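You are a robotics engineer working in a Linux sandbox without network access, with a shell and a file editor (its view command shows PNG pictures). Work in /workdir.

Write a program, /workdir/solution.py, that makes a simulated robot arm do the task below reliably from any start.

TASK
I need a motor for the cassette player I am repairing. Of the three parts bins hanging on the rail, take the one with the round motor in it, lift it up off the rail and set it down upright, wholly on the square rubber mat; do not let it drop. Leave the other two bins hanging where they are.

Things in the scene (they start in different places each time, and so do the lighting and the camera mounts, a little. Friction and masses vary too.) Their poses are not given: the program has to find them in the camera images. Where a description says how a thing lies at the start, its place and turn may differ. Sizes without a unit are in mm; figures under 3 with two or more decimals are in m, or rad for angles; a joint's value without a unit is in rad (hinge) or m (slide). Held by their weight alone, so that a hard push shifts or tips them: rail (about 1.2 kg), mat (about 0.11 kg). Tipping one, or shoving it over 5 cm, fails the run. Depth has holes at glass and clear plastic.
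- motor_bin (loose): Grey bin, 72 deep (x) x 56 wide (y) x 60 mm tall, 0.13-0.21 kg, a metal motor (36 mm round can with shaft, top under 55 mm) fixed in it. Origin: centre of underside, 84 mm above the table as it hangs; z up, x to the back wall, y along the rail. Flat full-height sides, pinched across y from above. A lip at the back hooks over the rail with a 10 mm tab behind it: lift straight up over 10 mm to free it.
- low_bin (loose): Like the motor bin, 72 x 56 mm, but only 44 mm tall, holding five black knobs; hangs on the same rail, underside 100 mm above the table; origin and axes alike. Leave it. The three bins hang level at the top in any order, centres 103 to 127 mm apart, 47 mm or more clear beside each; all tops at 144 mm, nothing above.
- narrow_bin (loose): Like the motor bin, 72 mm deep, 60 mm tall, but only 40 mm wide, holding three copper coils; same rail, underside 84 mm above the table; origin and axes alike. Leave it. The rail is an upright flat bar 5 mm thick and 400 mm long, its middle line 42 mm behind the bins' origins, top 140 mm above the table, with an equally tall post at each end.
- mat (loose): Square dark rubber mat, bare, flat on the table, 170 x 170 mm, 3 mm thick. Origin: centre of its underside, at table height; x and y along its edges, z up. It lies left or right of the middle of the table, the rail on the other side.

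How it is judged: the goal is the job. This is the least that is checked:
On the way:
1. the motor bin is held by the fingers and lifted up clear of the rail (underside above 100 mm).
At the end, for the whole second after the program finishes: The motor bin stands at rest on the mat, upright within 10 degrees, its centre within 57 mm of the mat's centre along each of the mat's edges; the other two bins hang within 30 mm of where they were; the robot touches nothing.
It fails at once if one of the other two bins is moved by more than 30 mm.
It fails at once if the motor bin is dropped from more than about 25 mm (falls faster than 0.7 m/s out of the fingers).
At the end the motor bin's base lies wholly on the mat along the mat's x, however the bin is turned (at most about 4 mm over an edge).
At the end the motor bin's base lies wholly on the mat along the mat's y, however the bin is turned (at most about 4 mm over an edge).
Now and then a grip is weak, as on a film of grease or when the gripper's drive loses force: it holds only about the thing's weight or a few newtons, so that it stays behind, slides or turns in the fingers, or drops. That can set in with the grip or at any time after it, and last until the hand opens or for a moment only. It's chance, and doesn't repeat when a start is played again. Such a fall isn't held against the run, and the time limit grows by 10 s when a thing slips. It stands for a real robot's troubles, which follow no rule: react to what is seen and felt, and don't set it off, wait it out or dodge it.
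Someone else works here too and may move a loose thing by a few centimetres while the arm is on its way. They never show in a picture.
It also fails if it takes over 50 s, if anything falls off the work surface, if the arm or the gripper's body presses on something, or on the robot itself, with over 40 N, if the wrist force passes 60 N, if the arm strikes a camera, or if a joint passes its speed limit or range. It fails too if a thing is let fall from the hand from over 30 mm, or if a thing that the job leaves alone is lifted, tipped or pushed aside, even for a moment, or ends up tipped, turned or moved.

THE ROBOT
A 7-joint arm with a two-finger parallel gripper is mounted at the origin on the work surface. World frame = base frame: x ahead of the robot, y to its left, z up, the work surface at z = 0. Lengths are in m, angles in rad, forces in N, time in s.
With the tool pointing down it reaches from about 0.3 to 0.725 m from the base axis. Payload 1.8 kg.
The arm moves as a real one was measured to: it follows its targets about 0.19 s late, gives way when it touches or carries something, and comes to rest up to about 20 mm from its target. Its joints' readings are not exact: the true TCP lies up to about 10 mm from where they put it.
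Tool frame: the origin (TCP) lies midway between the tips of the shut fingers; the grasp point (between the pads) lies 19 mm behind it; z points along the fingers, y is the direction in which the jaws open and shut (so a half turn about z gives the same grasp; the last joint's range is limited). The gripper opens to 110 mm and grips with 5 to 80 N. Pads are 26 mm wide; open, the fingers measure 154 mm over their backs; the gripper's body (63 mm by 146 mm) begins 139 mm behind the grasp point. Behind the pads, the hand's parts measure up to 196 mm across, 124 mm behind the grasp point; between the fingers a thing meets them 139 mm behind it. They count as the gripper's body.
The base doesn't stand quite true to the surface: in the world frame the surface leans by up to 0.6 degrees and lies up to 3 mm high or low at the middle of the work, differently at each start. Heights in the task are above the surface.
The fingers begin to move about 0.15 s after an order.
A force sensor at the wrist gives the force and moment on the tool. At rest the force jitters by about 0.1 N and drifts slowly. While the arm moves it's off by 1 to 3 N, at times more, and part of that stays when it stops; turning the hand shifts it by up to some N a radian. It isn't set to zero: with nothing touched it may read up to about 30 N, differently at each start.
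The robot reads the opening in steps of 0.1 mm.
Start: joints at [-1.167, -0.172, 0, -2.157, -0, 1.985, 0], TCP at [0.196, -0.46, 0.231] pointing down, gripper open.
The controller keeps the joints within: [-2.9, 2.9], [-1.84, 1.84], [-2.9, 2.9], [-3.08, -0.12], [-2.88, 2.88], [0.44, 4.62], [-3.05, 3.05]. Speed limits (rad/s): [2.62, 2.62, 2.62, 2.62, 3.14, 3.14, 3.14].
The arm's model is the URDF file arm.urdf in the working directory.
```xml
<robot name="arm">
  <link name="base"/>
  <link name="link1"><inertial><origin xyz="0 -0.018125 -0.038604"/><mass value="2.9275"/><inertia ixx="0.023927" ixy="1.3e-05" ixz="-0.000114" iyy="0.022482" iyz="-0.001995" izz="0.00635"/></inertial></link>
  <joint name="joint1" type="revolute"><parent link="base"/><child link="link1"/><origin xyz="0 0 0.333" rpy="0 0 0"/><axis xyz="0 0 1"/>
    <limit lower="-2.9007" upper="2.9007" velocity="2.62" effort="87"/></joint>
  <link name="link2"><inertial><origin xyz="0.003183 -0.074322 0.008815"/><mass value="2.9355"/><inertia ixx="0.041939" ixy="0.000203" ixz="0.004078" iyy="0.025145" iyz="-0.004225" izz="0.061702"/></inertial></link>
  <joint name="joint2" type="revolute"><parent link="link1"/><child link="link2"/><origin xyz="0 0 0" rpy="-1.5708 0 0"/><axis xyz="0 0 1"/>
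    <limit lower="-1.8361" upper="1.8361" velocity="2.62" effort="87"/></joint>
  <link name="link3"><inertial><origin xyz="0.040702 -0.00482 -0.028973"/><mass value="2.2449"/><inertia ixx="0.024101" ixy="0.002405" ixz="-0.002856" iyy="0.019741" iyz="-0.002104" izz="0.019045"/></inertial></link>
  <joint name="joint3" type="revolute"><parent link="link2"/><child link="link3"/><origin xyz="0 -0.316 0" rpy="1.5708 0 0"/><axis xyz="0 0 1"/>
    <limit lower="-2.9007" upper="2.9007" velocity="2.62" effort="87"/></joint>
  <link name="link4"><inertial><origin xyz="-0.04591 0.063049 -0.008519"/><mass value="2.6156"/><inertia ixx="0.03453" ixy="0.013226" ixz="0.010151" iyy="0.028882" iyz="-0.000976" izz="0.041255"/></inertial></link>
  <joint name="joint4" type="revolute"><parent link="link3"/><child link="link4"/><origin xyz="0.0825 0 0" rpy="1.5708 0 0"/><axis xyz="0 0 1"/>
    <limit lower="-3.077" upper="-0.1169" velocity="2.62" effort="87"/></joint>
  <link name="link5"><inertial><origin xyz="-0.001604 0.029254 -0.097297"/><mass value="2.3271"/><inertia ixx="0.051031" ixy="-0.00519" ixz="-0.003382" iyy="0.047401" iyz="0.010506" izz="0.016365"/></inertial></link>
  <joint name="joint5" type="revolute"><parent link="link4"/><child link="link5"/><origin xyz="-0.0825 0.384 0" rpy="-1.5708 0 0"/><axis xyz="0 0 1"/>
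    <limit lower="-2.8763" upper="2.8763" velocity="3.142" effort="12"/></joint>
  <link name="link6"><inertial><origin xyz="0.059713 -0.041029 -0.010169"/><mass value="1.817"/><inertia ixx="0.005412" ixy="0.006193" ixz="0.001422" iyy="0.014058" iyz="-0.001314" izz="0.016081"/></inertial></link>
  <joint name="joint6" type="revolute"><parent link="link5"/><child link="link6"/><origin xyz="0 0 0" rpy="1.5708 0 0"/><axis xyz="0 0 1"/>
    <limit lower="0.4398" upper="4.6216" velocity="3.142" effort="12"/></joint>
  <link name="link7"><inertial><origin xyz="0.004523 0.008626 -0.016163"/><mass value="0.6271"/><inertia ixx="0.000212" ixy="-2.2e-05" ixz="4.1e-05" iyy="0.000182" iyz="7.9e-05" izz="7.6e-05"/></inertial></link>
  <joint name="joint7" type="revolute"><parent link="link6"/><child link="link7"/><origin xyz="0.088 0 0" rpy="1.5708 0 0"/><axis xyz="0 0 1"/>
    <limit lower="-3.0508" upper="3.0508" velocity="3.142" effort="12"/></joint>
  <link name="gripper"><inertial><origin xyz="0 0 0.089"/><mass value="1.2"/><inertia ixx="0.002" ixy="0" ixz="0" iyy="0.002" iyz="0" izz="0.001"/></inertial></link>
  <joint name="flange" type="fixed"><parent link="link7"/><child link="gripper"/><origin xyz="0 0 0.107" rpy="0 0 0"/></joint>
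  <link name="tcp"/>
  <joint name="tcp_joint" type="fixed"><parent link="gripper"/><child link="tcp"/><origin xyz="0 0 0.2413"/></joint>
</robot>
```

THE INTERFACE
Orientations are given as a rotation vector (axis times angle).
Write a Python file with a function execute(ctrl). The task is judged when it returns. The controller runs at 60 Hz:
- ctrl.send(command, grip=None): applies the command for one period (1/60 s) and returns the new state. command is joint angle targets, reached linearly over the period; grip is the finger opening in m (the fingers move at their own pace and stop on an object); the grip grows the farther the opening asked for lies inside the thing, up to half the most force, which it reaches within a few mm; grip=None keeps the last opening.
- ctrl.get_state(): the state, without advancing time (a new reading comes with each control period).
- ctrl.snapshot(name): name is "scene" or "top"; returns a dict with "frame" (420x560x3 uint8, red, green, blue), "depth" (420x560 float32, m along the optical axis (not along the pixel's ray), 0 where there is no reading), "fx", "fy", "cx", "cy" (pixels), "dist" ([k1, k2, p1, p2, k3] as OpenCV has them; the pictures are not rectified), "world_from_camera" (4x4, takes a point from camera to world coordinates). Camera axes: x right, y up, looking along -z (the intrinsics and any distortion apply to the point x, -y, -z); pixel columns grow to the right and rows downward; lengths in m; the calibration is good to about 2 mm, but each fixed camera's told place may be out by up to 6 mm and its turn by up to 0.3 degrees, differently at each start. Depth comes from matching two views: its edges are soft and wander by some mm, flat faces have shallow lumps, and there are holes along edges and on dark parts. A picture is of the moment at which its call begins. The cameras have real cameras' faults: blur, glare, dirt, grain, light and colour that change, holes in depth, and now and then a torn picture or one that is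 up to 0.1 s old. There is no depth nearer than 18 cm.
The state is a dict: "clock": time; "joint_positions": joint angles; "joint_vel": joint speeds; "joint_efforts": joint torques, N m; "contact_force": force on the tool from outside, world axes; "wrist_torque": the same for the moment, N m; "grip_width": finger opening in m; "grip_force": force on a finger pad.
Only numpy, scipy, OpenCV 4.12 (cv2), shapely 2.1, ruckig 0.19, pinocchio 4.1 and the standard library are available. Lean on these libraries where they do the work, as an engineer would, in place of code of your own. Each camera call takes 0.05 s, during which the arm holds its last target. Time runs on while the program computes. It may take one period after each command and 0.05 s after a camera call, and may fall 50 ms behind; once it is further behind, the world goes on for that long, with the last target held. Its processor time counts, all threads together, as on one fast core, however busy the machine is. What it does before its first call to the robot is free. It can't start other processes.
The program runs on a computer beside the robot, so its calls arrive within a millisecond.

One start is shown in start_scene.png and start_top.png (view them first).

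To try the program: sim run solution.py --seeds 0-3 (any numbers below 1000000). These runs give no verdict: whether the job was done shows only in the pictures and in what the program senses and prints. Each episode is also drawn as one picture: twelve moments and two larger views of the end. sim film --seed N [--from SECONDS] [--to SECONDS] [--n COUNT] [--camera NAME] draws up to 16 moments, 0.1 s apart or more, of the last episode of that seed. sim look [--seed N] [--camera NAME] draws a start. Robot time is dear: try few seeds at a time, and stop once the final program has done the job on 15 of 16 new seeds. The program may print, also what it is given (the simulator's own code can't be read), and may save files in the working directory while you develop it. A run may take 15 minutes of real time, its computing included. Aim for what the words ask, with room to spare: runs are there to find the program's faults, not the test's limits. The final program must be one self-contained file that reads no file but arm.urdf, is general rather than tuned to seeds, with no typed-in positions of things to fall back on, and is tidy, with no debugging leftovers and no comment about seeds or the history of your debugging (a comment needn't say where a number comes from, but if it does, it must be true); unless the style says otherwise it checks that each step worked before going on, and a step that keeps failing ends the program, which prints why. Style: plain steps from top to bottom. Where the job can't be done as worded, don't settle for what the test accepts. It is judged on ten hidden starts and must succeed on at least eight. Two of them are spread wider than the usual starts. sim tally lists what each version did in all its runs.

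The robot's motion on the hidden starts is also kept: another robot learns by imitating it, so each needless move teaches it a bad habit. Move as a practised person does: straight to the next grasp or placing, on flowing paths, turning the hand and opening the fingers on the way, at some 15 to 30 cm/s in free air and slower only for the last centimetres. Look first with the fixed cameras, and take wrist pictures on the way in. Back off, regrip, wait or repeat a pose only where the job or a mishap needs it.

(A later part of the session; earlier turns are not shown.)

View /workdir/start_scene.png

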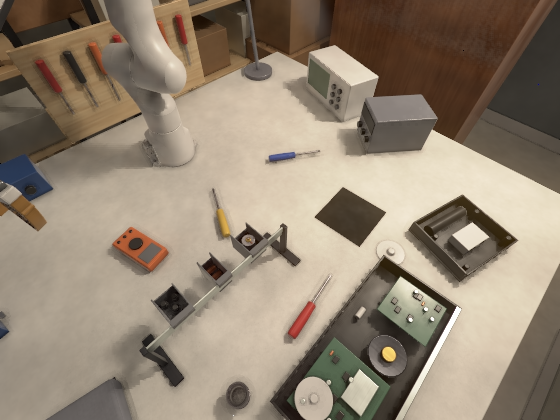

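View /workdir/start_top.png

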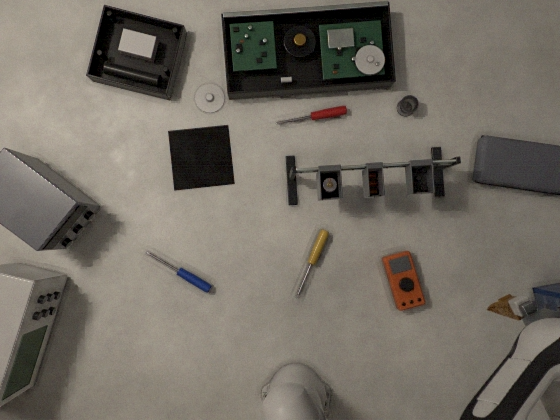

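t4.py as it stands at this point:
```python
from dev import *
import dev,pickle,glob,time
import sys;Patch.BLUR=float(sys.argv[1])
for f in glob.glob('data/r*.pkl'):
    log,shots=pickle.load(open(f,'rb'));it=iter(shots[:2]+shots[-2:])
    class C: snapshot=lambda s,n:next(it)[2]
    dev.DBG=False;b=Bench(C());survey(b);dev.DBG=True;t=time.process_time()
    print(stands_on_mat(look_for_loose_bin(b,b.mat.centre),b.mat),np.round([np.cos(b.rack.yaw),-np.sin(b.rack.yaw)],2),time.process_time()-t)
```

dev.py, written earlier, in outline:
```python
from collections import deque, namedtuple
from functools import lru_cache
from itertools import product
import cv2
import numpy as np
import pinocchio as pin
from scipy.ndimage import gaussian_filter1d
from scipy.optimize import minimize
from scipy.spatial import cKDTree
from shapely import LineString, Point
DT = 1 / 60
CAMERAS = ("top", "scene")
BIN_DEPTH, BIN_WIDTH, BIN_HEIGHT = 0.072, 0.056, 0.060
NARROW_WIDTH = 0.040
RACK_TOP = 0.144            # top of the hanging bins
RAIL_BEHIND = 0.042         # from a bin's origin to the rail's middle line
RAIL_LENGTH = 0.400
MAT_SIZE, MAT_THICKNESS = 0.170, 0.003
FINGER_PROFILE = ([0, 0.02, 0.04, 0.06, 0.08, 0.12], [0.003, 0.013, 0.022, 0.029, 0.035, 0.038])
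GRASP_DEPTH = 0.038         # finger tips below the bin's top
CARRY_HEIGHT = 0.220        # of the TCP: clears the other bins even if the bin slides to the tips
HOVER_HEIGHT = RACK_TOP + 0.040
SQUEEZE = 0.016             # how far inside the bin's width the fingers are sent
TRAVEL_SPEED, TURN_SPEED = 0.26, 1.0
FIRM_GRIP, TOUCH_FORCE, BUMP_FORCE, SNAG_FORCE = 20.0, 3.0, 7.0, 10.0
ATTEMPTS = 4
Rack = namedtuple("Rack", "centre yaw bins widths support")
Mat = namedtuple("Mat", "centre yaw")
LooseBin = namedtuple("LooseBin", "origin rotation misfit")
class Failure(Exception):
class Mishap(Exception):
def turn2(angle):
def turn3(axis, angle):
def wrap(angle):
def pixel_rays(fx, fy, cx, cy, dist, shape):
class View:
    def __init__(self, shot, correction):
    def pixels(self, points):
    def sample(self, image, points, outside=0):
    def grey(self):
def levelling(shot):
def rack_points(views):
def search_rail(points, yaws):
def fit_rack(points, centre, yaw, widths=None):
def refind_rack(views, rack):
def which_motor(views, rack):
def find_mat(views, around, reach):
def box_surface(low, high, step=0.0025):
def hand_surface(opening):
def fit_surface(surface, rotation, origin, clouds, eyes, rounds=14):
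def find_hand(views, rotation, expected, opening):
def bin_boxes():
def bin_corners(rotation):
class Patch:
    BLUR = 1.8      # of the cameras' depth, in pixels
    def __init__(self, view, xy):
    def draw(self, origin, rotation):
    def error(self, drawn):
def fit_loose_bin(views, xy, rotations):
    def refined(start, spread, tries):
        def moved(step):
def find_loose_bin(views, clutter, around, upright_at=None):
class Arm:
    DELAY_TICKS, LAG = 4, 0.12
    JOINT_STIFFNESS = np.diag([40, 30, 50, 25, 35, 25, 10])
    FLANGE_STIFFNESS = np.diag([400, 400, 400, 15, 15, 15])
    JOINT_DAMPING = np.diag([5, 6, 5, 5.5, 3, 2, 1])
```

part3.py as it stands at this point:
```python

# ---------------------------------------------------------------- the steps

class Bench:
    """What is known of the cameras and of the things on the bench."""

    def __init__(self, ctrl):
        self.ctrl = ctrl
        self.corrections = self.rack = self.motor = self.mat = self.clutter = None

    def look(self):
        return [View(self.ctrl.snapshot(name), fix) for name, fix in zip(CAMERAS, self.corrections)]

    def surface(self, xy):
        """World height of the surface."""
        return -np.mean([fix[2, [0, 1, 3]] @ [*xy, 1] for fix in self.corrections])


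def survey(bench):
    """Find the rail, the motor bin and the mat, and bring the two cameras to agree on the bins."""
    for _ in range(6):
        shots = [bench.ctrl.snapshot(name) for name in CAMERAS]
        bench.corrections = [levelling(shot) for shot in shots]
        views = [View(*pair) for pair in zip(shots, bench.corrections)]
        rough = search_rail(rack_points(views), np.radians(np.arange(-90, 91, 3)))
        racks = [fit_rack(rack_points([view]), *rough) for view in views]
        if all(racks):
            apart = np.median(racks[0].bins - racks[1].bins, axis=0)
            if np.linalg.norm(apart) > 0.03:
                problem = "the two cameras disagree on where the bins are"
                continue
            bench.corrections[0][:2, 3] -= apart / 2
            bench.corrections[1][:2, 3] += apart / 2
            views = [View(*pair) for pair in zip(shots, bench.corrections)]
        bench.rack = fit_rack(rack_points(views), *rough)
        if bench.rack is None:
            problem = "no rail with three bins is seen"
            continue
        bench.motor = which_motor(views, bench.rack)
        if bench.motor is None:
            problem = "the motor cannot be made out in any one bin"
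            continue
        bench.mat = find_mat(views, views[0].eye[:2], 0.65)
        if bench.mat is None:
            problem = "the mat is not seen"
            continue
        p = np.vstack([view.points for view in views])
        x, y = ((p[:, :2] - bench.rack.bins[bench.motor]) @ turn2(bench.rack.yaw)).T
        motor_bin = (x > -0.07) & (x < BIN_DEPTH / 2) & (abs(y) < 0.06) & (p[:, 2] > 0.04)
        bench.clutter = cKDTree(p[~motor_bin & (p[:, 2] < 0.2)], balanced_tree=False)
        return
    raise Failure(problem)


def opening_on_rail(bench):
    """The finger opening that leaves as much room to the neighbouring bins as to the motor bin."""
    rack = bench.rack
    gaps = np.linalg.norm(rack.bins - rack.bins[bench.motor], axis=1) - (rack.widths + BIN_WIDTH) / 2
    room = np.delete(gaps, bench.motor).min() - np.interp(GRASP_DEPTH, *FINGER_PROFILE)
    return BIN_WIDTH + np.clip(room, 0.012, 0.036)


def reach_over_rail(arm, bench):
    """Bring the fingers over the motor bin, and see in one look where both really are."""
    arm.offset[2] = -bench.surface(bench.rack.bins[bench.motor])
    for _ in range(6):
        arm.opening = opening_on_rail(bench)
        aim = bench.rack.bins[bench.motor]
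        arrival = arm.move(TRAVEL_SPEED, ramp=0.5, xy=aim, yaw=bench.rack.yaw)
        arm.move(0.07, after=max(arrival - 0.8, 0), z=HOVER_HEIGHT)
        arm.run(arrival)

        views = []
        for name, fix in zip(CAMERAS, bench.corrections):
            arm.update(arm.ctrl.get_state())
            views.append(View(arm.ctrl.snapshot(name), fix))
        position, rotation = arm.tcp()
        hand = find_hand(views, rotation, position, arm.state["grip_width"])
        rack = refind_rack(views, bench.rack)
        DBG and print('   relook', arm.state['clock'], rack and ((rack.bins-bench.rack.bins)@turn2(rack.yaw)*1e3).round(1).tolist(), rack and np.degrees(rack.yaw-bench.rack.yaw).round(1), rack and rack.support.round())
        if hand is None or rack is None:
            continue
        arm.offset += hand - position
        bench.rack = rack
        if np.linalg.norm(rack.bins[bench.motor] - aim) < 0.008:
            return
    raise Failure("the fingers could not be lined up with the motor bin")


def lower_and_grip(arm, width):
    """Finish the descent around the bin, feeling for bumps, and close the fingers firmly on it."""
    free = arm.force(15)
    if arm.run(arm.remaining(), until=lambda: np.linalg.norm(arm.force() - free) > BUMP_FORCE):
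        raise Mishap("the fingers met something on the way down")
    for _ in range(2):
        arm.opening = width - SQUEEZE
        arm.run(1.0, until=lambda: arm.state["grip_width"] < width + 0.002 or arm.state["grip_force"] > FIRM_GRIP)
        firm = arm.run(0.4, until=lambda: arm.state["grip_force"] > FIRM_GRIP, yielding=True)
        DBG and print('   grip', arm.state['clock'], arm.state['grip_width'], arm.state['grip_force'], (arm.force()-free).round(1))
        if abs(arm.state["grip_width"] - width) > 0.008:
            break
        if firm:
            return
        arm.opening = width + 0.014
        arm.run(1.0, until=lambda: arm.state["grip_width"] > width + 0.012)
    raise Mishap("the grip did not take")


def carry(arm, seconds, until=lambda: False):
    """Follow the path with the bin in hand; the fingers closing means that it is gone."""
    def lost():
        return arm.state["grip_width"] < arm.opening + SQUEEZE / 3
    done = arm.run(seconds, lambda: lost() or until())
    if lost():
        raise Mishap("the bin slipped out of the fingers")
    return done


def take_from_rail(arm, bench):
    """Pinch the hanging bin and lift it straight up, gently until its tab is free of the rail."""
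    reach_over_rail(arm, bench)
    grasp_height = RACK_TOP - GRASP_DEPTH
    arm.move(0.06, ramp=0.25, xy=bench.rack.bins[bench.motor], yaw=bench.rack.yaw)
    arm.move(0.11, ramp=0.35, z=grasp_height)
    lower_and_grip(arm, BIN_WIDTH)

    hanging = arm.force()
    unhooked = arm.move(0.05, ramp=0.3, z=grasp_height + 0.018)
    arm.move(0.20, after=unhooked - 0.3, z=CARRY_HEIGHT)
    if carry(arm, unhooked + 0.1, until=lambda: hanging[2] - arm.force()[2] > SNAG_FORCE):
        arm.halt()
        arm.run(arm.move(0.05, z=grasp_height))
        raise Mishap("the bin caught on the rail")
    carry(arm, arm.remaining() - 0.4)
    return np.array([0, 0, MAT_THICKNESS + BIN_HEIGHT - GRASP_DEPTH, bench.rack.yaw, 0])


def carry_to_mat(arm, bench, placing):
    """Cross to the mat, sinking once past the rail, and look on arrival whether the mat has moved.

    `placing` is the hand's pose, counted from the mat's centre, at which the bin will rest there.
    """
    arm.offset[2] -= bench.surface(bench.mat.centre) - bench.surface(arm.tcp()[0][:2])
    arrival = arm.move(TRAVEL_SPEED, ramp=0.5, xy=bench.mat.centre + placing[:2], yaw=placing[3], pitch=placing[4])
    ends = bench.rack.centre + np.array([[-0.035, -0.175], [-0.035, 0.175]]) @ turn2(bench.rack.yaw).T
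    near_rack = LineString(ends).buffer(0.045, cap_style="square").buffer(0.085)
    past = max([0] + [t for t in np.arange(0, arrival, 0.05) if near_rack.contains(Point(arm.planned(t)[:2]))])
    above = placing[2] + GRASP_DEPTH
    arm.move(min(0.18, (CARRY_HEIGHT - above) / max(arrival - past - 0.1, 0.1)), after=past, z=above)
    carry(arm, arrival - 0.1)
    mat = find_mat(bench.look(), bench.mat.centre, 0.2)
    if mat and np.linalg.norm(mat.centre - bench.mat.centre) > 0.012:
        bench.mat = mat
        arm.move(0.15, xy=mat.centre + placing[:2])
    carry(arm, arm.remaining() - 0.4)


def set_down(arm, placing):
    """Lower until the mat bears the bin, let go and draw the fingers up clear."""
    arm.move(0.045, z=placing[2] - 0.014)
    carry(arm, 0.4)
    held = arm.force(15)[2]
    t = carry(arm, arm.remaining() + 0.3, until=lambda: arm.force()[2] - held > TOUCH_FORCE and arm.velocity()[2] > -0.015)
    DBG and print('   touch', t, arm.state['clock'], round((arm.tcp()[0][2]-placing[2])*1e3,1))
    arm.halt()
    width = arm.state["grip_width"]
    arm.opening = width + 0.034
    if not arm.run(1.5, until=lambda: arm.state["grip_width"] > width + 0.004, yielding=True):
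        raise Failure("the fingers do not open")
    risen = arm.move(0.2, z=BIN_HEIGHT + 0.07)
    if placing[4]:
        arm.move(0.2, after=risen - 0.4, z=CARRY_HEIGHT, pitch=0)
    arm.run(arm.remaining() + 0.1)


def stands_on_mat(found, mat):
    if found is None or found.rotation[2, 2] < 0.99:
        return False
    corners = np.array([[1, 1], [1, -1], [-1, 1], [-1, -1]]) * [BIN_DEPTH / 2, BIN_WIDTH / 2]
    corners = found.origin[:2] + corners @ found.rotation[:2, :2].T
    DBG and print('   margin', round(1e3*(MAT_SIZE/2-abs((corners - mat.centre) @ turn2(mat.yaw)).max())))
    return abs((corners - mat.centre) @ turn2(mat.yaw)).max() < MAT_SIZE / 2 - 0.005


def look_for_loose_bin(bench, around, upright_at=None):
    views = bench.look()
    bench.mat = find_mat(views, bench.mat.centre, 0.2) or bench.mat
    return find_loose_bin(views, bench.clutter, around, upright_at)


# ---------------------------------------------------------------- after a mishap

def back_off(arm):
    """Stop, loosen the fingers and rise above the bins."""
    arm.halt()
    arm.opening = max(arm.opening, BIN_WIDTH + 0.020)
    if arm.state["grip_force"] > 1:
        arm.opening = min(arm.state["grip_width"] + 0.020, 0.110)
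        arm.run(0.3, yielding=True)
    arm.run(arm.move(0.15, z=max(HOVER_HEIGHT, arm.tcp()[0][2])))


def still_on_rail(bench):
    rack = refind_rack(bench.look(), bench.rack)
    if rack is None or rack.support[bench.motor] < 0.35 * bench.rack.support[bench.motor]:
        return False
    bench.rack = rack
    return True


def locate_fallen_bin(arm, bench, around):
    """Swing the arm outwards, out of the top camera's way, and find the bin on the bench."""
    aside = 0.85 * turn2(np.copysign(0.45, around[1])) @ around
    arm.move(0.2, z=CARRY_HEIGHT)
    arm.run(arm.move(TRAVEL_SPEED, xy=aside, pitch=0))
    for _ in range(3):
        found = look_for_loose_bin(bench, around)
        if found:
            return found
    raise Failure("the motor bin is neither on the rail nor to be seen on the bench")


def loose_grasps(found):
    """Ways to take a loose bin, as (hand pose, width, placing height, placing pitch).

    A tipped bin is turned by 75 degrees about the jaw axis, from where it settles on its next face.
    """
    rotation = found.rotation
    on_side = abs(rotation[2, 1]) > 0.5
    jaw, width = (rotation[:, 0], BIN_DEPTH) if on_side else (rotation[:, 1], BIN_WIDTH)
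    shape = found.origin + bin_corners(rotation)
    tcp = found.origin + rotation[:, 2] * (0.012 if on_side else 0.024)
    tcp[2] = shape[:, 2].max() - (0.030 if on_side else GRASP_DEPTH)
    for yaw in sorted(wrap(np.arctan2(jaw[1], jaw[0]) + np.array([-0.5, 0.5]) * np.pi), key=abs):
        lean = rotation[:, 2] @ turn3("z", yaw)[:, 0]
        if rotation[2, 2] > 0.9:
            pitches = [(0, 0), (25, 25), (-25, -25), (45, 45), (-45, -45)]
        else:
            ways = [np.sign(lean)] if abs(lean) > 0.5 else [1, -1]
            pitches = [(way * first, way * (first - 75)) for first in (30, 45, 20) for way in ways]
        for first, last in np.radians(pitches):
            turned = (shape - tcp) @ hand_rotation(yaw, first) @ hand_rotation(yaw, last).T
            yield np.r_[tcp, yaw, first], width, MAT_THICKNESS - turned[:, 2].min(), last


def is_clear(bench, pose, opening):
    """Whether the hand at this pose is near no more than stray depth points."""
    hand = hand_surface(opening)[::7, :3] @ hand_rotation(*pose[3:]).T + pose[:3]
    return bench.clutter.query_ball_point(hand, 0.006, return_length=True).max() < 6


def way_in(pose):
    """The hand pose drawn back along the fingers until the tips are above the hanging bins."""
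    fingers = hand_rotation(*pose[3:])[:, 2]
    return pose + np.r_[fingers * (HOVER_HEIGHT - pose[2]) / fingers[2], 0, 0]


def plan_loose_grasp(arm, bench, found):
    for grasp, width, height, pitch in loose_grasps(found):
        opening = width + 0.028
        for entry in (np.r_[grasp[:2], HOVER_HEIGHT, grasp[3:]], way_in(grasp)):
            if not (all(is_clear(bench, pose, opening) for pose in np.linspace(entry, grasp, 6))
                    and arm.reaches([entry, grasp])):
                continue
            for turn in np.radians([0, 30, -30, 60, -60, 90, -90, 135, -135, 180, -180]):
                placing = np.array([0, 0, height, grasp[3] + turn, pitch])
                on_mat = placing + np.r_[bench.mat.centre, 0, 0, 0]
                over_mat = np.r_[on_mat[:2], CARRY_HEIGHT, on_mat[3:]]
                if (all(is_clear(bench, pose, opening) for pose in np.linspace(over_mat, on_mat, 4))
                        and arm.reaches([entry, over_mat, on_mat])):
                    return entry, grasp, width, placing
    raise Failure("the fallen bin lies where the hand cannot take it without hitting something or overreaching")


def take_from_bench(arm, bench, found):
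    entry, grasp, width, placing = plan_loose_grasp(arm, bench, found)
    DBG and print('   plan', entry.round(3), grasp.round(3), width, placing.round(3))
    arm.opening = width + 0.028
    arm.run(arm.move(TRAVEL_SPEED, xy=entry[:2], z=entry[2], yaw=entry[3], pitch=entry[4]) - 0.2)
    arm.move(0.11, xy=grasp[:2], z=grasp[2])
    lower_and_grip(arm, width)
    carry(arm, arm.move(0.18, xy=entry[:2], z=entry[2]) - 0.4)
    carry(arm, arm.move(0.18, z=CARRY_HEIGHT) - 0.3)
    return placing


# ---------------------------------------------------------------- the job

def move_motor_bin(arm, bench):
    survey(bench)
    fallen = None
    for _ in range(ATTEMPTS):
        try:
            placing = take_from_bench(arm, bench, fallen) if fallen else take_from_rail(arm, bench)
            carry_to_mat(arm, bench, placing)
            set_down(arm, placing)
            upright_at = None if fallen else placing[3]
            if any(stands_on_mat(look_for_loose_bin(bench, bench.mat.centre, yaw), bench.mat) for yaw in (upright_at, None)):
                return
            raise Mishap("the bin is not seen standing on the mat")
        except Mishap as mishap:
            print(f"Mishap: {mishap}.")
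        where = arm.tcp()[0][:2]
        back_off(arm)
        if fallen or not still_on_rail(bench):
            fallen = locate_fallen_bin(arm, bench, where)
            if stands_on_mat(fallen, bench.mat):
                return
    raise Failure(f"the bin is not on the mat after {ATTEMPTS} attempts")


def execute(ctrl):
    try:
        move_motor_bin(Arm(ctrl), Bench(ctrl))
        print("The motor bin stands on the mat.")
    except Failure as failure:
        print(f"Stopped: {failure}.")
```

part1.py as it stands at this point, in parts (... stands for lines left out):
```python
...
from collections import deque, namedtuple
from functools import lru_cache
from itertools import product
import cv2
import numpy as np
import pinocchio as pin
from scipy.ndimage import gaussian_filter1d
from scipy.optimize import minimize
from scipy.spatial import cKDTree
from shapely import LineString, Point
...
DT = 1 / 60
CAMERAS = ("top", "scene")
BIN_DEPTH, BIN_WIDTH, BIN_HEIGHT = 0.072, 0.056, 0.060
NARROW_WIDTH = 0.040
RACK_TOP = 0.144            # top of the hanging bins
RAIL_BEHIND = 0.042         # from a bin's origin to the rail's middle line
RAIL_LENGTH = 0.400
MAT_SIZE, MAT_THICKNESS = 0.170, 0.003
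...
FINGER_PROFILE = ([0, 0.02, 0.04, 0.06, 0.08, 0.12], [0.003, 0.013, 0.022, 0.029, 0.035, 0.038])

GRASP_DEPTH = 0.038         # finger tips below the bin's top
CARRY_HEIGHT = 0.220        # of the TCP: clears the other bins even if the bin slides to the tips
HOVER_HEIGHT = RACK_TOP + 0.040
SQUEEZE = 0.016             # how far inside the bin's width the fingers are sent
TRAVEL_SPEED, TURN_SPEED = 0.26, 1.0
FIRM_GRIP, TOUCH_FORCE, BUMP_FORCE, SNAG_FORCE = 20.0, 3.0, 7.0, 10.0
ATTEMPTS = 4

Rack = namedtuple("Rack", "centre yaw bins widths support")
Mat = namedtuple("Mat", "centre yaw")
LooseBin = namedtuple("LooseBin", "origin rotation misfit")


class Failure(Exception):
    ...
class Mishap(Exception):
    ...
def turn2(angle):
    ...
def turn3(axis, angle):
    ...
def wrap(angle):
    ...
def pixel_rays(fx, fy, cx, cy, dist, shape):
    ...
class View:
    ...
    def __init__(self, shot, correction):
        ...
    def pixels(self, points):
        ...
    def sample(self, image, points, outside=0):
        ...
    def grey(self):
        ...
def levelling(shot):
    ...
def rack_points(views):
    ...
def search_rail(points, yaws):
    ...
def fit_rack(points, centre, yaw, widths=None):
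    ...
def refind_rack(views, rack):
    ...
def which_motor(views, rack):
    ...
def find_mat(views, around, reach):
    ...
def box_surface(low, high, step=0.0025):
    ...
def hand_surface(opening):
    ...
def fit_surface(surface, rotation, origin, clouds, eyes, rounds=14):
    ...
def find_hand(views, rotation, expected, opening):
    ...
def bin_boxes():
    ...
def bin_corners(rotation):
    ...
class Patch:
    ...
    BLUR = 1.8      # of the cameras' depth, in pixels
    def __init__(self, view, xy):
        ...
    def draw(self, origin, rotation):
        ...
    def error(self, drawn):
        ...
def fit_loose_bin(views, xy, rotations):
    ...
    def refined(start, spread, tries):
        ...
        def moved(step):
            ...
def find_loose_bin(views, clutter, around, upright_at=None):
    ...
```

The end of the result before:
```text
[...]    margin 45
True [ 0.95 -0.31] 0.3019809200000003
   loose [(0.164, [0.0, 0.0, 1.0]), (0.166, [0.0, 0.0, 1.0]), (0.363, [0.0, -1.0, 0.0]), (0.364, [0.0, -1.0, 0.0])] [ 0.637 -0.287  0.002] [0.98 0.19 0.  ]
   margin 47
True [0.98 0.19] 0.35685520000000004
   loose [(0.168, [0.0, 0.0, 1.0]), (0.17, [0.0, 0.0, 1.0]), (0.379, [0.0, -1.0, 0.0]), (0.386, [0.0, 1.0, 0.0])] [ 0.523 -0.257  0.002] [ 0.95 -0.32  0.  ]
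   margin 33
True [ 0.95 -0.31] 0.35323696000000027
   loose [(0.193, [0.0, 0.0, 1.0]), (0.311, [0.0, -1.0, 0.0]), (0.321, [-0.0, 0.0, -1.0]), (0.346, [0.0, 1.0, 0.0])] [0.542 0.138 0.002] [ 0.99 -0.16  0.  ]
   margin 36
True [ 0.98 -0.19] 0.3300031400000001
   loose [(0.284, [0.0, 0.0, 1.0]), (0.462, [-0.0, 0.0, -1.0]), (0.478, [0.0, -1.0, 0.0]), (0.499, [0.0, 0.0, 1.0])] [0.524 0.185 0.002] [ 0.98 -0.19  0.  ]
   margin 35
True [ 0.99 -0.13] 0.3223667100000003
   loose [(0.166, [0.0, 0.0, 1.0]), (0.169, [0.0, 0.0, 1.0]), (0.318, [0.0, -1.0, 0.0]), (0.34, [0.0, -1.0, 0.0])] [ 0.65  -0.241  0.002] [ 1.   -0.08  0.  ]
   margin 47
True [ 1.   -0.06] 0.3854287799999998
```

```bash
cd /workdir; for b in 0.6 0.9 1.1; do echo $b; OMP_NUM_THREADS=1 python3 t4.py $b | grep loose | cut -c10-92; done
sed -i 's/BLUR = 1.8/BLUR = 1.0/' part1.py
cat > inj.py <<'E'

_c=carry_to_mat;_n=[0]
def carry_to_mat(arm,bench,placing):
    if _n[0]: return _c(arm,bench,placing)
    _n[0]=1;st=arm.step;o=arm.opening;k=[0]
    d=0.05+0.12*((bench.mat.centre[0]*1e4)%1)
    def step(y):
        if k[0] or np.linalg.norm(arm.tcp()[0][:2]-bench.mat.centre)<d:k[0]+=1
        if 0<k[0]<14:
            arm.opening=.058;st(y);arm.opening=o
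        else: st(y)
    arm.step=step
    return _c(arm,bench,placing)
E
cat part1.py part2.py part3.py tail.py > dev.py; cat dev.py inj.py > drop.py; sim run drop.py --seeds 10-12 | grep -v -e cue -e ' mat [01]'
```

```text
0.6
[(0.18, [0.0, 0.0, 1.0]), (0.31, [0.0, 1.0, 0.0]), (0.313, [0.0, 1.0, 0.0]), (0.318
[(0.26, [0.0, 0.0, 1.0]), (0.261, [0.0, 0.0, 1.0]), (0.264, [0.0, 0.0, 1.0]), (0.56
[(0.229, [0.0, 0.0, 1.0]), (0.489, [0.0, 0.0, 1.0]), (0.491, [0.0, 0.0, 1.0]), (0.4
[(0.219, [0.0, 0.0, 1.0]), (0.22, [0.0, 0.0, 1.0]), (0.353, [0.0, -1.0, 0.0]), (0.3
[(0.184, [0.0, 0.0, 1.0]), (0.184, [0.0, 0.0, 1.0]), (0.188, [0.0, 0.0, 1.0]), (0.4
[(0.162, [0.0, 0.0, 1.0]), (0.163, [0.0, 0.0, 1.0]), (0.421, [0.0, 1.0, 0.0]), (0.4
[(0.196, [0.0, 0.0, 1.0]), (0.198, [0.0, 0.0, 1.0]), (0.309, [0.0, -1.0, 0.0]), (0.
[(0.251, [0.0, 0.0, 1.0]), (0.255, [0.0, 0.0, 1.0]), (0.461, [-0.0, 0.0, -1.0]), (0
[(0.151, [0.0, 0.0, 1.0]), (0.156, [0.0, 0.0, 1.0]), (0.165, [0.0, 0.0, 1.0]), (0.3
0.9
[(0.162, [0.0, 0.0, 1.0]), (0.279, [0.0, 1.0, 0.0]), (0.28, [0.0, 1.0, 0.0]), (0.29
[(0.198, [0.0, 0.0, 1.0]), (0.2, [0.0, 0.0, 1.0]), (0.202, [0.0, 0.0, 1.0]), (0.532
[(0.206, [0.0, 0.0, 1.0]), (0.477, [0.0, 1.0, 0.0]), (0.48, [0.0, 0.0, 1.0]), (0.48
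[(0.193, [0.0, 0.0, 1.0]), (0.195, [0.0, 0.0, 1.0]), (0.349, [0.0, -1.0, 0.0]), (0.
[(0.139, [0.0, 0.0, 1.0]), (0.139, [0.0, 0.0, 1.0]), (0.141, [0.0, 0.0, 1.0]), (0.3
[(0.129, [0.0, 0.0, 1.0]), (0.133, [0.0, 0.0, 1.0]), (0.397, [0.0, 1.0, 0.0]), (0.3
[(0.162, [0.0, 0.0, 1.0]), (0.166, [0.0, 0.0, 1.0]), (0.294, [0.0, -1.0, 0.0]), (0.
[(0.211, [0.0, 0.0, 1.0]), (0.212, [0.0, 0.0, 1.0]), (0.442, [-0.0, 0.0, -1.0]), (0
[(0.123, [0.0, 0.0, 1.0]), (0.128, [0.0, 0.0, 1.0]), (0.137, [0.0, 0.0, 1.0]), (0.3
1.1
[(0.165, [0.0, 0.0, 1.0]), (0.272, [0.0, 1.0, 0.0]), (0.273, [0.0, 1.0, 0.0]), (0.2
[(0.18, [0.0, 0.0, 1.0]), (0.185, [0.0, 0.0, 1.0]), (0.523, [0.0, -1.0, 0.0]), (0.5
[(0.207, [0.0, 0.0, 1.0]), (0.207, [0.0, 0.0, 1.0]), (0.474, [0.0, 1.0, 0.0]), (0.4
[(0.19, [0.0, 0.0, 1.0]), (0.193, [0.0, 0.0, 1.0]), (0.35, [0.0, -1.0, 0.0]), (0.35
[(0.13, [0.0, 0.0, 1.0]), (0.131, [0.0, 0.0, 1.0]), (0.132, [0.0, 0.0, 1.0]), (0.37
[(0.125, [0.0, 0.0, 1.0]), (0.126, [0.0, 0.0, 1.0]), (0.389, [0.0, 1.0, 0.0]), (0.3
[(0.152, [0.0, 0.0, 1.0]), (0.157, [0.0, 0.0, 1.0]), (0.293, [0.0, -1.0, 0.0]), (0.
[(0.21, [0.0, 0.0, 1.0]), (0.21, [0.0, 0.0, 1.0]), (0.44, [-0.0, 0.0, -1.0]), (0.45
[(0.121, [0.0, 0.0, 1.0]), (0.124, [0.0, 0.0, 1.0]), (0.13, [0.0, 0.0, 1.0]), (0.32
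seed 10: ran (19.94 s, 0.62 s of it while the program computed)
  peaks (forces smoothed over 0.04 s; joint_speed as a share of its limit): {'wrist_N': 8.99, 'joint_speed': 0.23}
  printed:
       hand [-4.5  5.3 -0.6] 0.91 [114, 2841]
       relook 1.7583 [[-0.3, 1.4], [-0.4, 0.4], [-0.5, 1.4]] 0.0 [ 653. 1243.  459.]
       grip 3.1583 0.05434 39.92738579358161 [-1.2  0.6  1.2]
    Mishap: the bin slipped out of the fingers.
       loose [(0.237, [0.0, 0.0, 1.0]), (0.239, [0.0, 0.0, 1.0]), (0.252, [0.0, 0.0, 1.0]), (0.474, [0.0, -1.0, 0.0])] [0.469 0.332 0.002] [0.85 0.53 0.  ]
       margin -8
       plan [ 0.469  0.332  0.184 -0.563  0.   ] [ 0.469  0.332  0.023 -0.563  0.   ] 0.056 [ 0.     0.     0.025 -0.563  0.   ]
       grip 13.6667 0.05423 39.974652602977585 [-0.5 -0.6  1.9]
       touch True 17.0833 -0.9
       loose [(0.212, [0.0, 0.0, 1.0]), (0.214, [0.0, 0.0, 1.0]), (0.494, [0.0, 1.0, 0.0]), (0.502, [0.0, 0.0, 1.0])] [0.51  0.316 0.002] [0.85 0.52 0.  ]
       margin 36
    The motor bin stands on the mat.
    data/r4350154.pkl
seed 11: ran (21.67 s, 0.69 s of it while the program computed)
  peaks (forces smoothed over 0.04 s; joint_speed as a share of its limit): {'wrist_N': 5.56, 'joint_speed': 0.48}
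  printed:
       hand [-11.    2.1   0.5] 0.85 [22, 1663]
       relook 3.2 [[1.2, -1.2], [0.4, 0.8], [-0.4, -1.1]] 0.4 [ 210.  229. 1095.]
       grip 4.6167 0.05434 39.96523023582995 [-1.  -0.4  0.4]
    Mishap: the bin slipped out of the fingers.
       loose [(0.269, [0.0, 1.0, 0.0]), (0.272, [0.0, 1.0, 0.0]), (0.322, [-0.0, 0.0, -1.0]), (0.322, [-0.0, 0.0, -1.0])] [ 0.458 -0.325  0.03 ] [ 0.39  0.   -0.92]
       plan [ 0.447 -0.33   0.184  0.399 -0.524] [ 0.447 -0.33   0.028  0.399 -0.524] 0.072 [0.    0.    0.021 0.399 0.785]
       grip 13.6083 0.07029 39.94710896906781 [-0.3 -0.3  1. ]
       touch True 17.9417 -5.1
       loose [(0.137, [0.0, 0.0, 1.0]), (0.149, [0.0, 0.0, 1.0]), (0.294, [0.0, -1.0, 0.0]), (0.316, [-0.0, 0.0, -1.0])] [ 0.442 -0.211  0.002] [0.18 0.98 0.  ]
       margin 36
    The motor bin stands on the mat.
    data/r3917812.pkl
seed 12: ran (32.36 s, 1.51 s of it while the program computed)
  peaks (forces smoothed over 0.04 s; joint_speed as a share of its limit): {'wrist_N': 8.27, 'joint_speed': 0.52}
  printed:
       hand [-4.3  6.7 -1. ] 0.83 [51, 1694]
       relook 2.7417 [[0.1, -0.7], [-0.3, -1.7], [-0.8, 0.3]] 0.2 [757. 229. 305.]
       grip 4.1417 0.05423 39.97196441596316 [-1.   0.2  0.9]
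    Mishap: the bin slipped out of the fingers.
       loose [(0.22, [-0.0, 0.0, -1.0]), (0.221, [-0.0, 0.0, -1.0]), (0.233, [-0.0, 0.0, -1.0]), (0.233, [-0.0, 0.0, -1.0])] [0.528 0.439 0.061] [ 0.96 -0.29 -0.  ]
       plan [ 0.375  0.485  0.184 -0.29  -0.785] [ 0.528  0.439  0.023 -0.29  -0.785] 0.056 [ 0.     0.     0.055 -0.29   0.524]
       grip 12.8083 0.05511 39.14021789090839 [ 0.1  0.3 -0.1]
       touch True 17.5583 -5.8
       loose [(0.165, [0.0, 0.0, 1.0]), (0.166, [0.0, 0.0, 1.0]), (0.371, [0.0, -1.0, 0.0]), (0.371, [0.0, -1.0, 0.0])] [0.658 0.205 0.002] [-0.97 -0.25  0.  ]
       margin -57
       loose [(0.183, [0.0, 0.0, 1.0]), (0.184, [0.0, 0.0, 1.0]), (0.406, [0.0, -1.0, 0.0]), (0.408, [0.0, -1.0, 0.0])] [0.66  0.204 0.002] [-0.97 -0.24  0.  ]
       margin -59
    Mishap: the bin is not seen standing on the mat.
       loose [(0.277, [0.0, 0.0, 1.0]), (0.278, [0.0, 0.0, 1.0]), (0.489, [0.0, 0.0, 1.0]), (0.491, [0.0, 0.0, 1.0])] [0.663 0.201 0.002] [-0.96 -0.27  0.  ]
       margin -61
       plan [ 0.663  0.201  0.184 -0.274  0.   ] [ 0.663  0.201  0.023 -0.274  0.   ] 0.056 [ 0.     0.     0.025 -0.274  0.   ]
       grip 26.0583 0.05423 39.96558243350364 [-0.4  0.4  1. ]
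       touch True 29.4583 0.6
       loose [(0.172, [0.0, 0.0, 1.0]), (0.175, [0.0, 0.0, 1.0]), (0.32, [0.0, 0.0, 1.0]), (0.321, [0.0, 0.0, 1.0])] [0.549 0.227 0.002] [-0.96 -0.26  0.  ]
       margin 46
    The motor bin stands on the mat.
    data/r4011469.pkl
seed 10 drawn, picture: /workdir/pics/film_22_10.png
seed 11 drawn, picture: /workdir/pics/film_22_11.png
seed 12 drawn, picture: /workdir/pics/film_22_12.png
3 run
```

View /workdir/pics/film_22_11.png

View /workdir/pics/film_22_12.png

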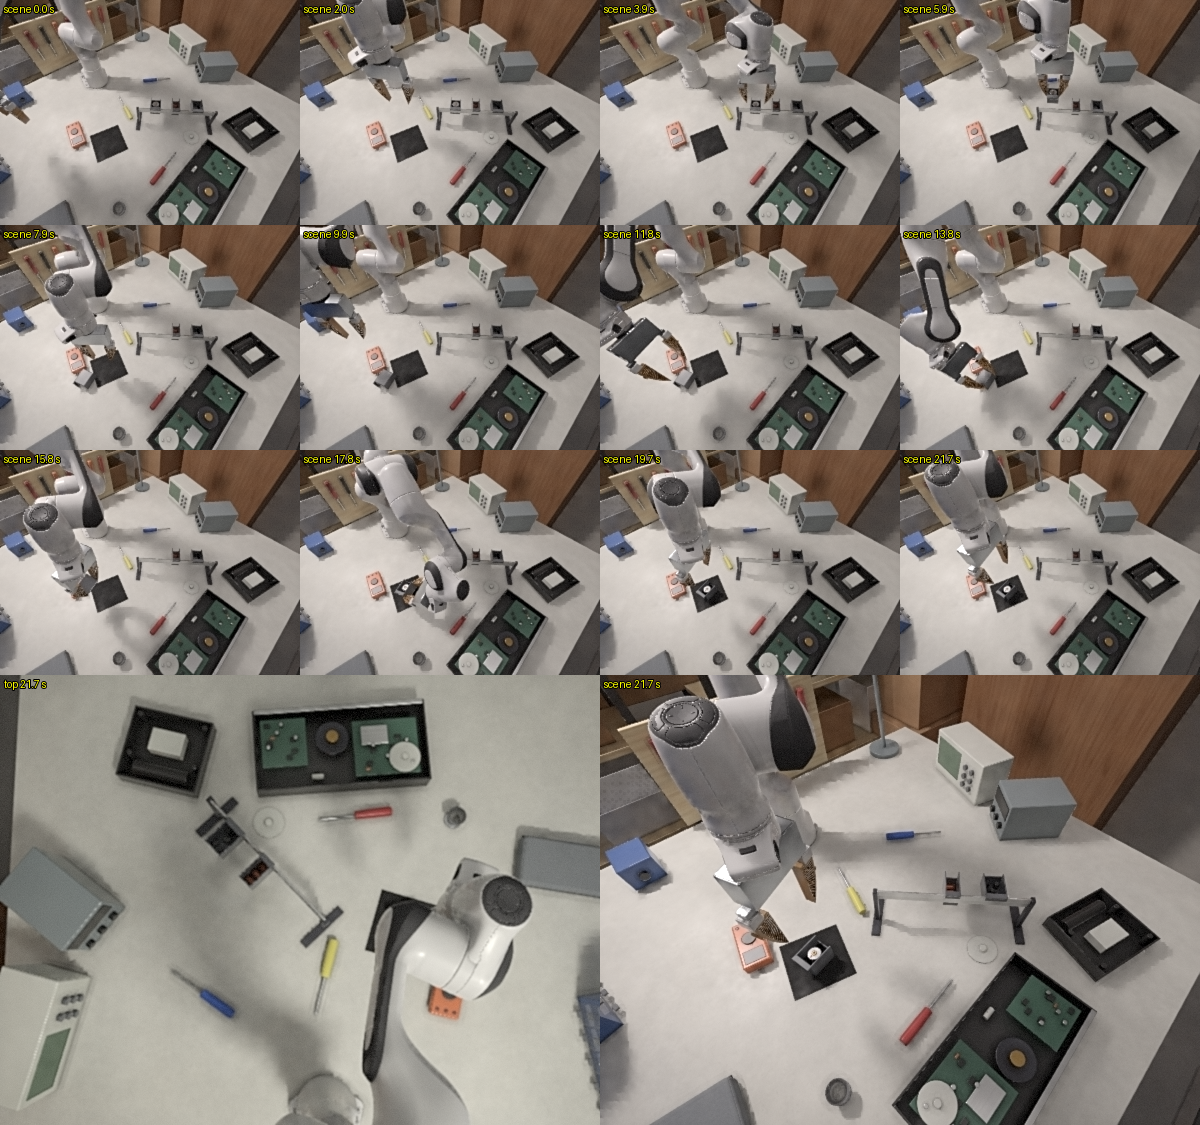

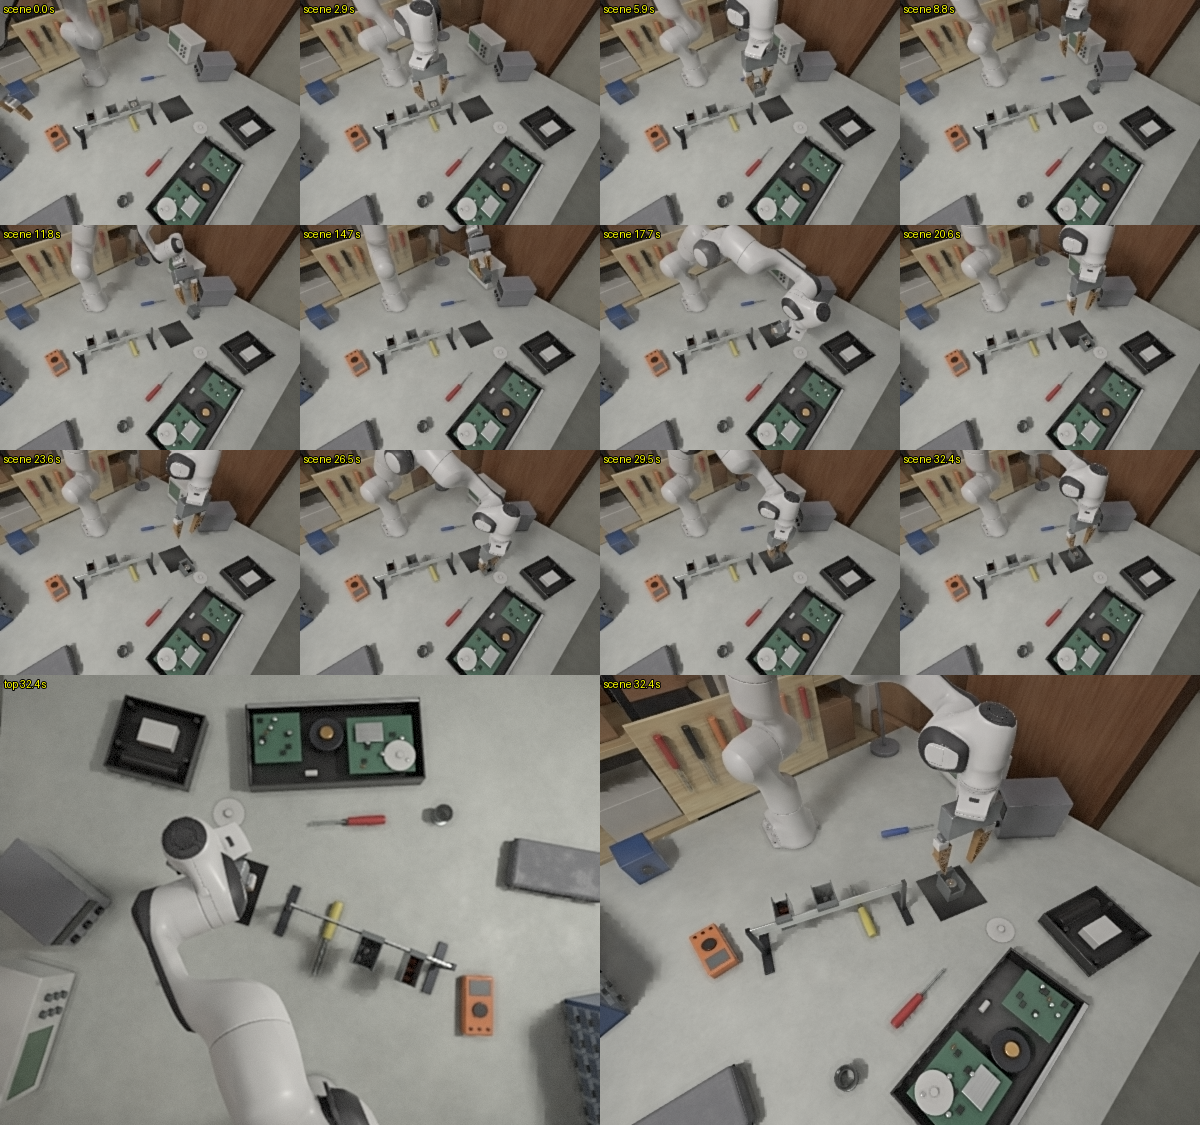

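```bash
cd /workdir; python3 - <<'E'
s=open('part3.py').read()
def R(a,b):
    global s
    assert a in s,a
    s=s.replace(a,b)
R('''        else:
            ways = [np.sign(lean)] if abs(lean) > 0.5 else [1, -1]
            pitches = [(way * first, way * (first - 75)) for first in (30, 45, 20) for way in ways]
''','''        elif rotation[2, 2] < -0.9:
            pitches = [(45, -45), (-45, 45), (35, -55), (-35, 55)]
        else:
            pitches = np.sign(lean) * np.array([(30, -45), (45, -35), (20, -55)])
''')
R("    A tipped bin is turned by 75 degrees about the jaw axis, from where it settles on its next face.","    A tipped bin gets about a quarter turn about the jaw axis, so one upside down takes two rounds.")
R("    for _ in range(6):\n        arm.opening = opening_on_rail","    for looks in range(1, 8):\n        arm.opening = opening_on_rail")
R('''        if hand is None or rack is None:
            continue
        arm.offset += hand - position
        bench.rack = rack
        if np.linalg.norm(rack.bins[bench.motor] - aim) < 0.008:
            return
''','''        if hand is None or rack is None:
            if looks < 3:
                continue
            print("The hand or the bin is hidden from the cameras; going by the earlier look and by feel.")
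        correction = np.zeros(3) if hand is None else hand - position
        arm.offset += correction
        bench.rack = rack or bench.rack
        if np.linalg.norm(bench.rack.bins[bench.motor] - aim) < 0.008 and np.linalg.norm(correction) < 0.016:
            return
''')
R("arm.move(0.06, ramp=0.25,","arm.move(0.08, ramp=0.25,")
R('''def locate_fallen_bin(arm, bench, around):
    """Swing the arm outwards, out of the top camera's way, and find the bin on the bench."""
''','''def clear_the_view(arm, around):
    """Swing the arm outwards, so that the top camera sees a point."""
''')
R('''xy=aside, pitch=0))
''','''xy=aside, pitch=0))


def locate_fallen_bin(bench, around):
''')
R('''        if fallen or not still_on_rail(bench):
            fallen = locate_fallen_bin(arm, bench, where)
''','''        if not fallen and still_on_rail(bench):
            continue
        clear_the_view(arm, where)
        if fallen or not still_on_rail(bench):
            fallen = locate_fallen_bin(bench, where)
''')
R('''            upright_at = None if fallen else placing[3]
            if any(stands_on_mat(look_for_loose_bin(bench, bench.mat.centre, yaw), bench.mat) for yaw in (upright_at, None)):
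                return
            raise Mishap("the bin is not seen standing on the mat")
''','''            check_on_mat(bench, None if fallen else placing[3])
            return
''')
R('''

# ---------------------------------------------------------------- after a mishap''','''

def check_on_mat(bench, known_yaw):
    for yaw in (known_yaw, None):
        if stands_on_mat(look_for_loose_bin(bench, bench.mat.centre, yaw), bench.mat):
            return
    raise Mishap("the bin is not seen standing on the mat")


# ---------------------------------------------------------------- after a mishap''')
R("    t = carry(arm, arm.remaining() + 0.3, until=lambda: arm.force()[2] - held > TOUCH_FORCE and arm.velocity()[2] > -0.015)","    carry(arm, arm.remaining() + 0.3, until=lambda: arm.force()[2] - held > TOUCH_FORCE and arm.velocity()[2] > -0.015)")
R("'   touch', t,","'   touch',")
R('''    """Lower until the mat bears the bin, let go and draw the fingers up clear."""''','''    """Lower until the mat bears the bin, let go and draw the fingers up clear.

    The path ends well below the resting height: if no push is felt by then, the bin is down
    and a weak grip has let the fingers slide along it.
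    """''')
R('''def take_from_bench(arm, bench, found):
''','''def take_from_bench(arm, bench, found):
    """Pick up the fallen bin. Returns the placing pose."""
''')
R('''gently until its tab is free of the rail."""''','''gently until its tab is free. Returns the placing pose."""''')
open('part3.py','w').write(s)
E
sed -i 's/^ATTEMPTS = 4/ATTEMPTS = 5/' part1.py
cat > inj.py <<'E'

_l=lower_and_grip;_n=[0]
def lower_and_grip(arm,width):
    _l(arm,width)
    if _n[0]: return
    _n[0]=1;st=arm.step;o=arm.opening;k=[1];z0=.100+.02*((arm.tcp()[0][0]*1e4)%1>.5)
    print('inject at',z0)
    def step(y):
        z=arm.tcp()[0][2]
        if z>.135:k[0]=0
        if k[0] and z>z0-.011:
            arm.opening=.058;st(y);arm.opening=o
        else: st(y)
    arm.step=step
E
cat part1.py part2.py part3.py tail.py > dev.py; cat dev.py inj.py > drop.py; sim run drop.py --seeds 13-15 | grep -v -e cue -e ' mat [01]'
python3 - <<'E'
from dev import *
import pickle
d=pickle.load(open('data/s0.pkl','rb'))
for c in CAMERAS:
    p=View(d[c][0],levelling(d[c][0])).points
    for m in((p[:,1]>.45)&(p[:,1]<.8)&(p[:,0]<.7),(p[:,1]<-.45)&(p[:,0]>.45)&(p[:,1]>-.8),(p[:,0]>.75)&(p[:,0]<1)&(abs(p[:,1])<.5)):print(c,np.percentile(p[m,2],99))
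E
```

```text
seed 13: ran (15.07 s, 0.11 s of it while the program computed)
  peaks (forces smoothed over 0.04 s; joint_speed as a share of its limit): {'wrist_N': 6.59, 'joint_speed': 0.21}; upsets: ['mat was moved 32 mm at 10.3 s']
  printed:
       hand [-4.4  5.8 -0.6] 0.93 [60, 1909]
       relook 2.375 [[-0.4, -0.5], [-0.4, -0.5], [-0.3, -0.5]] -0.0 [574. 486. 887.]
       grip 3.775 0.05434 39.94073369773105 [-1.5  0.9  1. ]
    inject at 0.1
    Mishap: the bin slipped out of the fingers.
       hand [0.1 0.3 0.1] 0.95 [50, 1802]
       relook 6.275 [[0.0, -0.3], [0.1, -0.3], [0.2, 0.7]] -0.1 [595. 428. 876.]
       grip 7.6917 0.05434 39.93530766267213 [-0.1 -0.1  0.8]
       touch 12.4583 -0.1
       loose [(0.168, [0.0, 0.0, 1.0])] [0.607 0.268 0.002] [0.88 0.48 0.  ]
       margin 43
    The motor bin stands on the mat.
    data/r4312331.pkl
seed 14: ran (14.78 s, 0.13 s of it while the program computed)
  peaks (forces smoothed over 0.04 s; joint_speed as a share of its limit): {'wrist_N': 6.13, 'joint_speed': 0.19}
  printed:
       hand [-5.7  5.9  0.4] 0.9 [1, 1902]
       relook 2.3833 [[0.2, -1.0], [-0.1, -1.0], [-0.3, -0.0]] 0.1 [ 744.  954. 1081.]
       grip 3.8 0.054560000000000004 39.762581769541825 [-1.1 -0.6  1.4]
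    inject at 0.1
    Mishap: the bin slipped out of the fingers.
       hand [ 0.5 -0.3  0.1] 0.91 [24, 1828]
       relook 6.3 [[0.2, -0.8], [-0.1, -0.8], [-0.4, 0.2]] 0.2 [ 673.  914. 1124.]
       grip 7.7167 0.054560000000000004 39.79824527609451 [-1.8  0.   2. ]
       touch 12.1667 -0.1
       loose [(0.177, [0.0, 0.0, 1.0])] [0.539 0.242 0.002] [ 0.91 -0.42  0.  ]
       margin 42
    The motor bin stands on the mat.
    data/r4151145.pkl
seed 15: ran (17.16 s, 0.12 s of it while the program computed)
  peaks (forces smoothed over 0.04 s; joint_speed as a share of its limit): {'wrist_N': 6.4, 'joint_speed': 0.3}
  printed:
       hand [-8.5  2.1  0.2] 0.82 [183, 1249]
       relook 4.125 [[0.5, 0.2], [-0.1, 1.2], [-0.6, -2.8]] 0.3 [693. 939. 441.]
       grip 5.525 0.05434 39.94040985722677 [-1.4 -1.3  1.6]
    inject at 0.1
    Mishap: the bin slipped out of the fingers.
       hand [ 0.9 -0.1  0.4] 0.83 [197, 1204]
       relook 8.075 [[-0.0, -1.1], [0.3, -1.1], [0.7, 0.9]] -0.2 [ 621. 1038.  528.]
       grip 9.4583 0.05434 39.96949042804772 [-0.7 -0.4  1.3]
       touch 14.575 4.6
       loose [(0.154, [0.0, 0.0, 1.0])] [ 0.602 -0.289  0.002] [0.99 0.12 0.  ]
       margin 42
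    The motor bin stands on the mat.
    data/r3948707.pkl
seed 13 drawn, picture: /workdir/pics/film_25_13.png
seed 14 drawn, picture: /workdir/pics/film_25_14.png
seed 15 drawn, picture: /workdir/pics/film_25_15.png
3 run
top 0.17288527
top 0.0557825
top 0.058572862
scene 0.17313774
scene 0.054520056
scene 0.058766786
```

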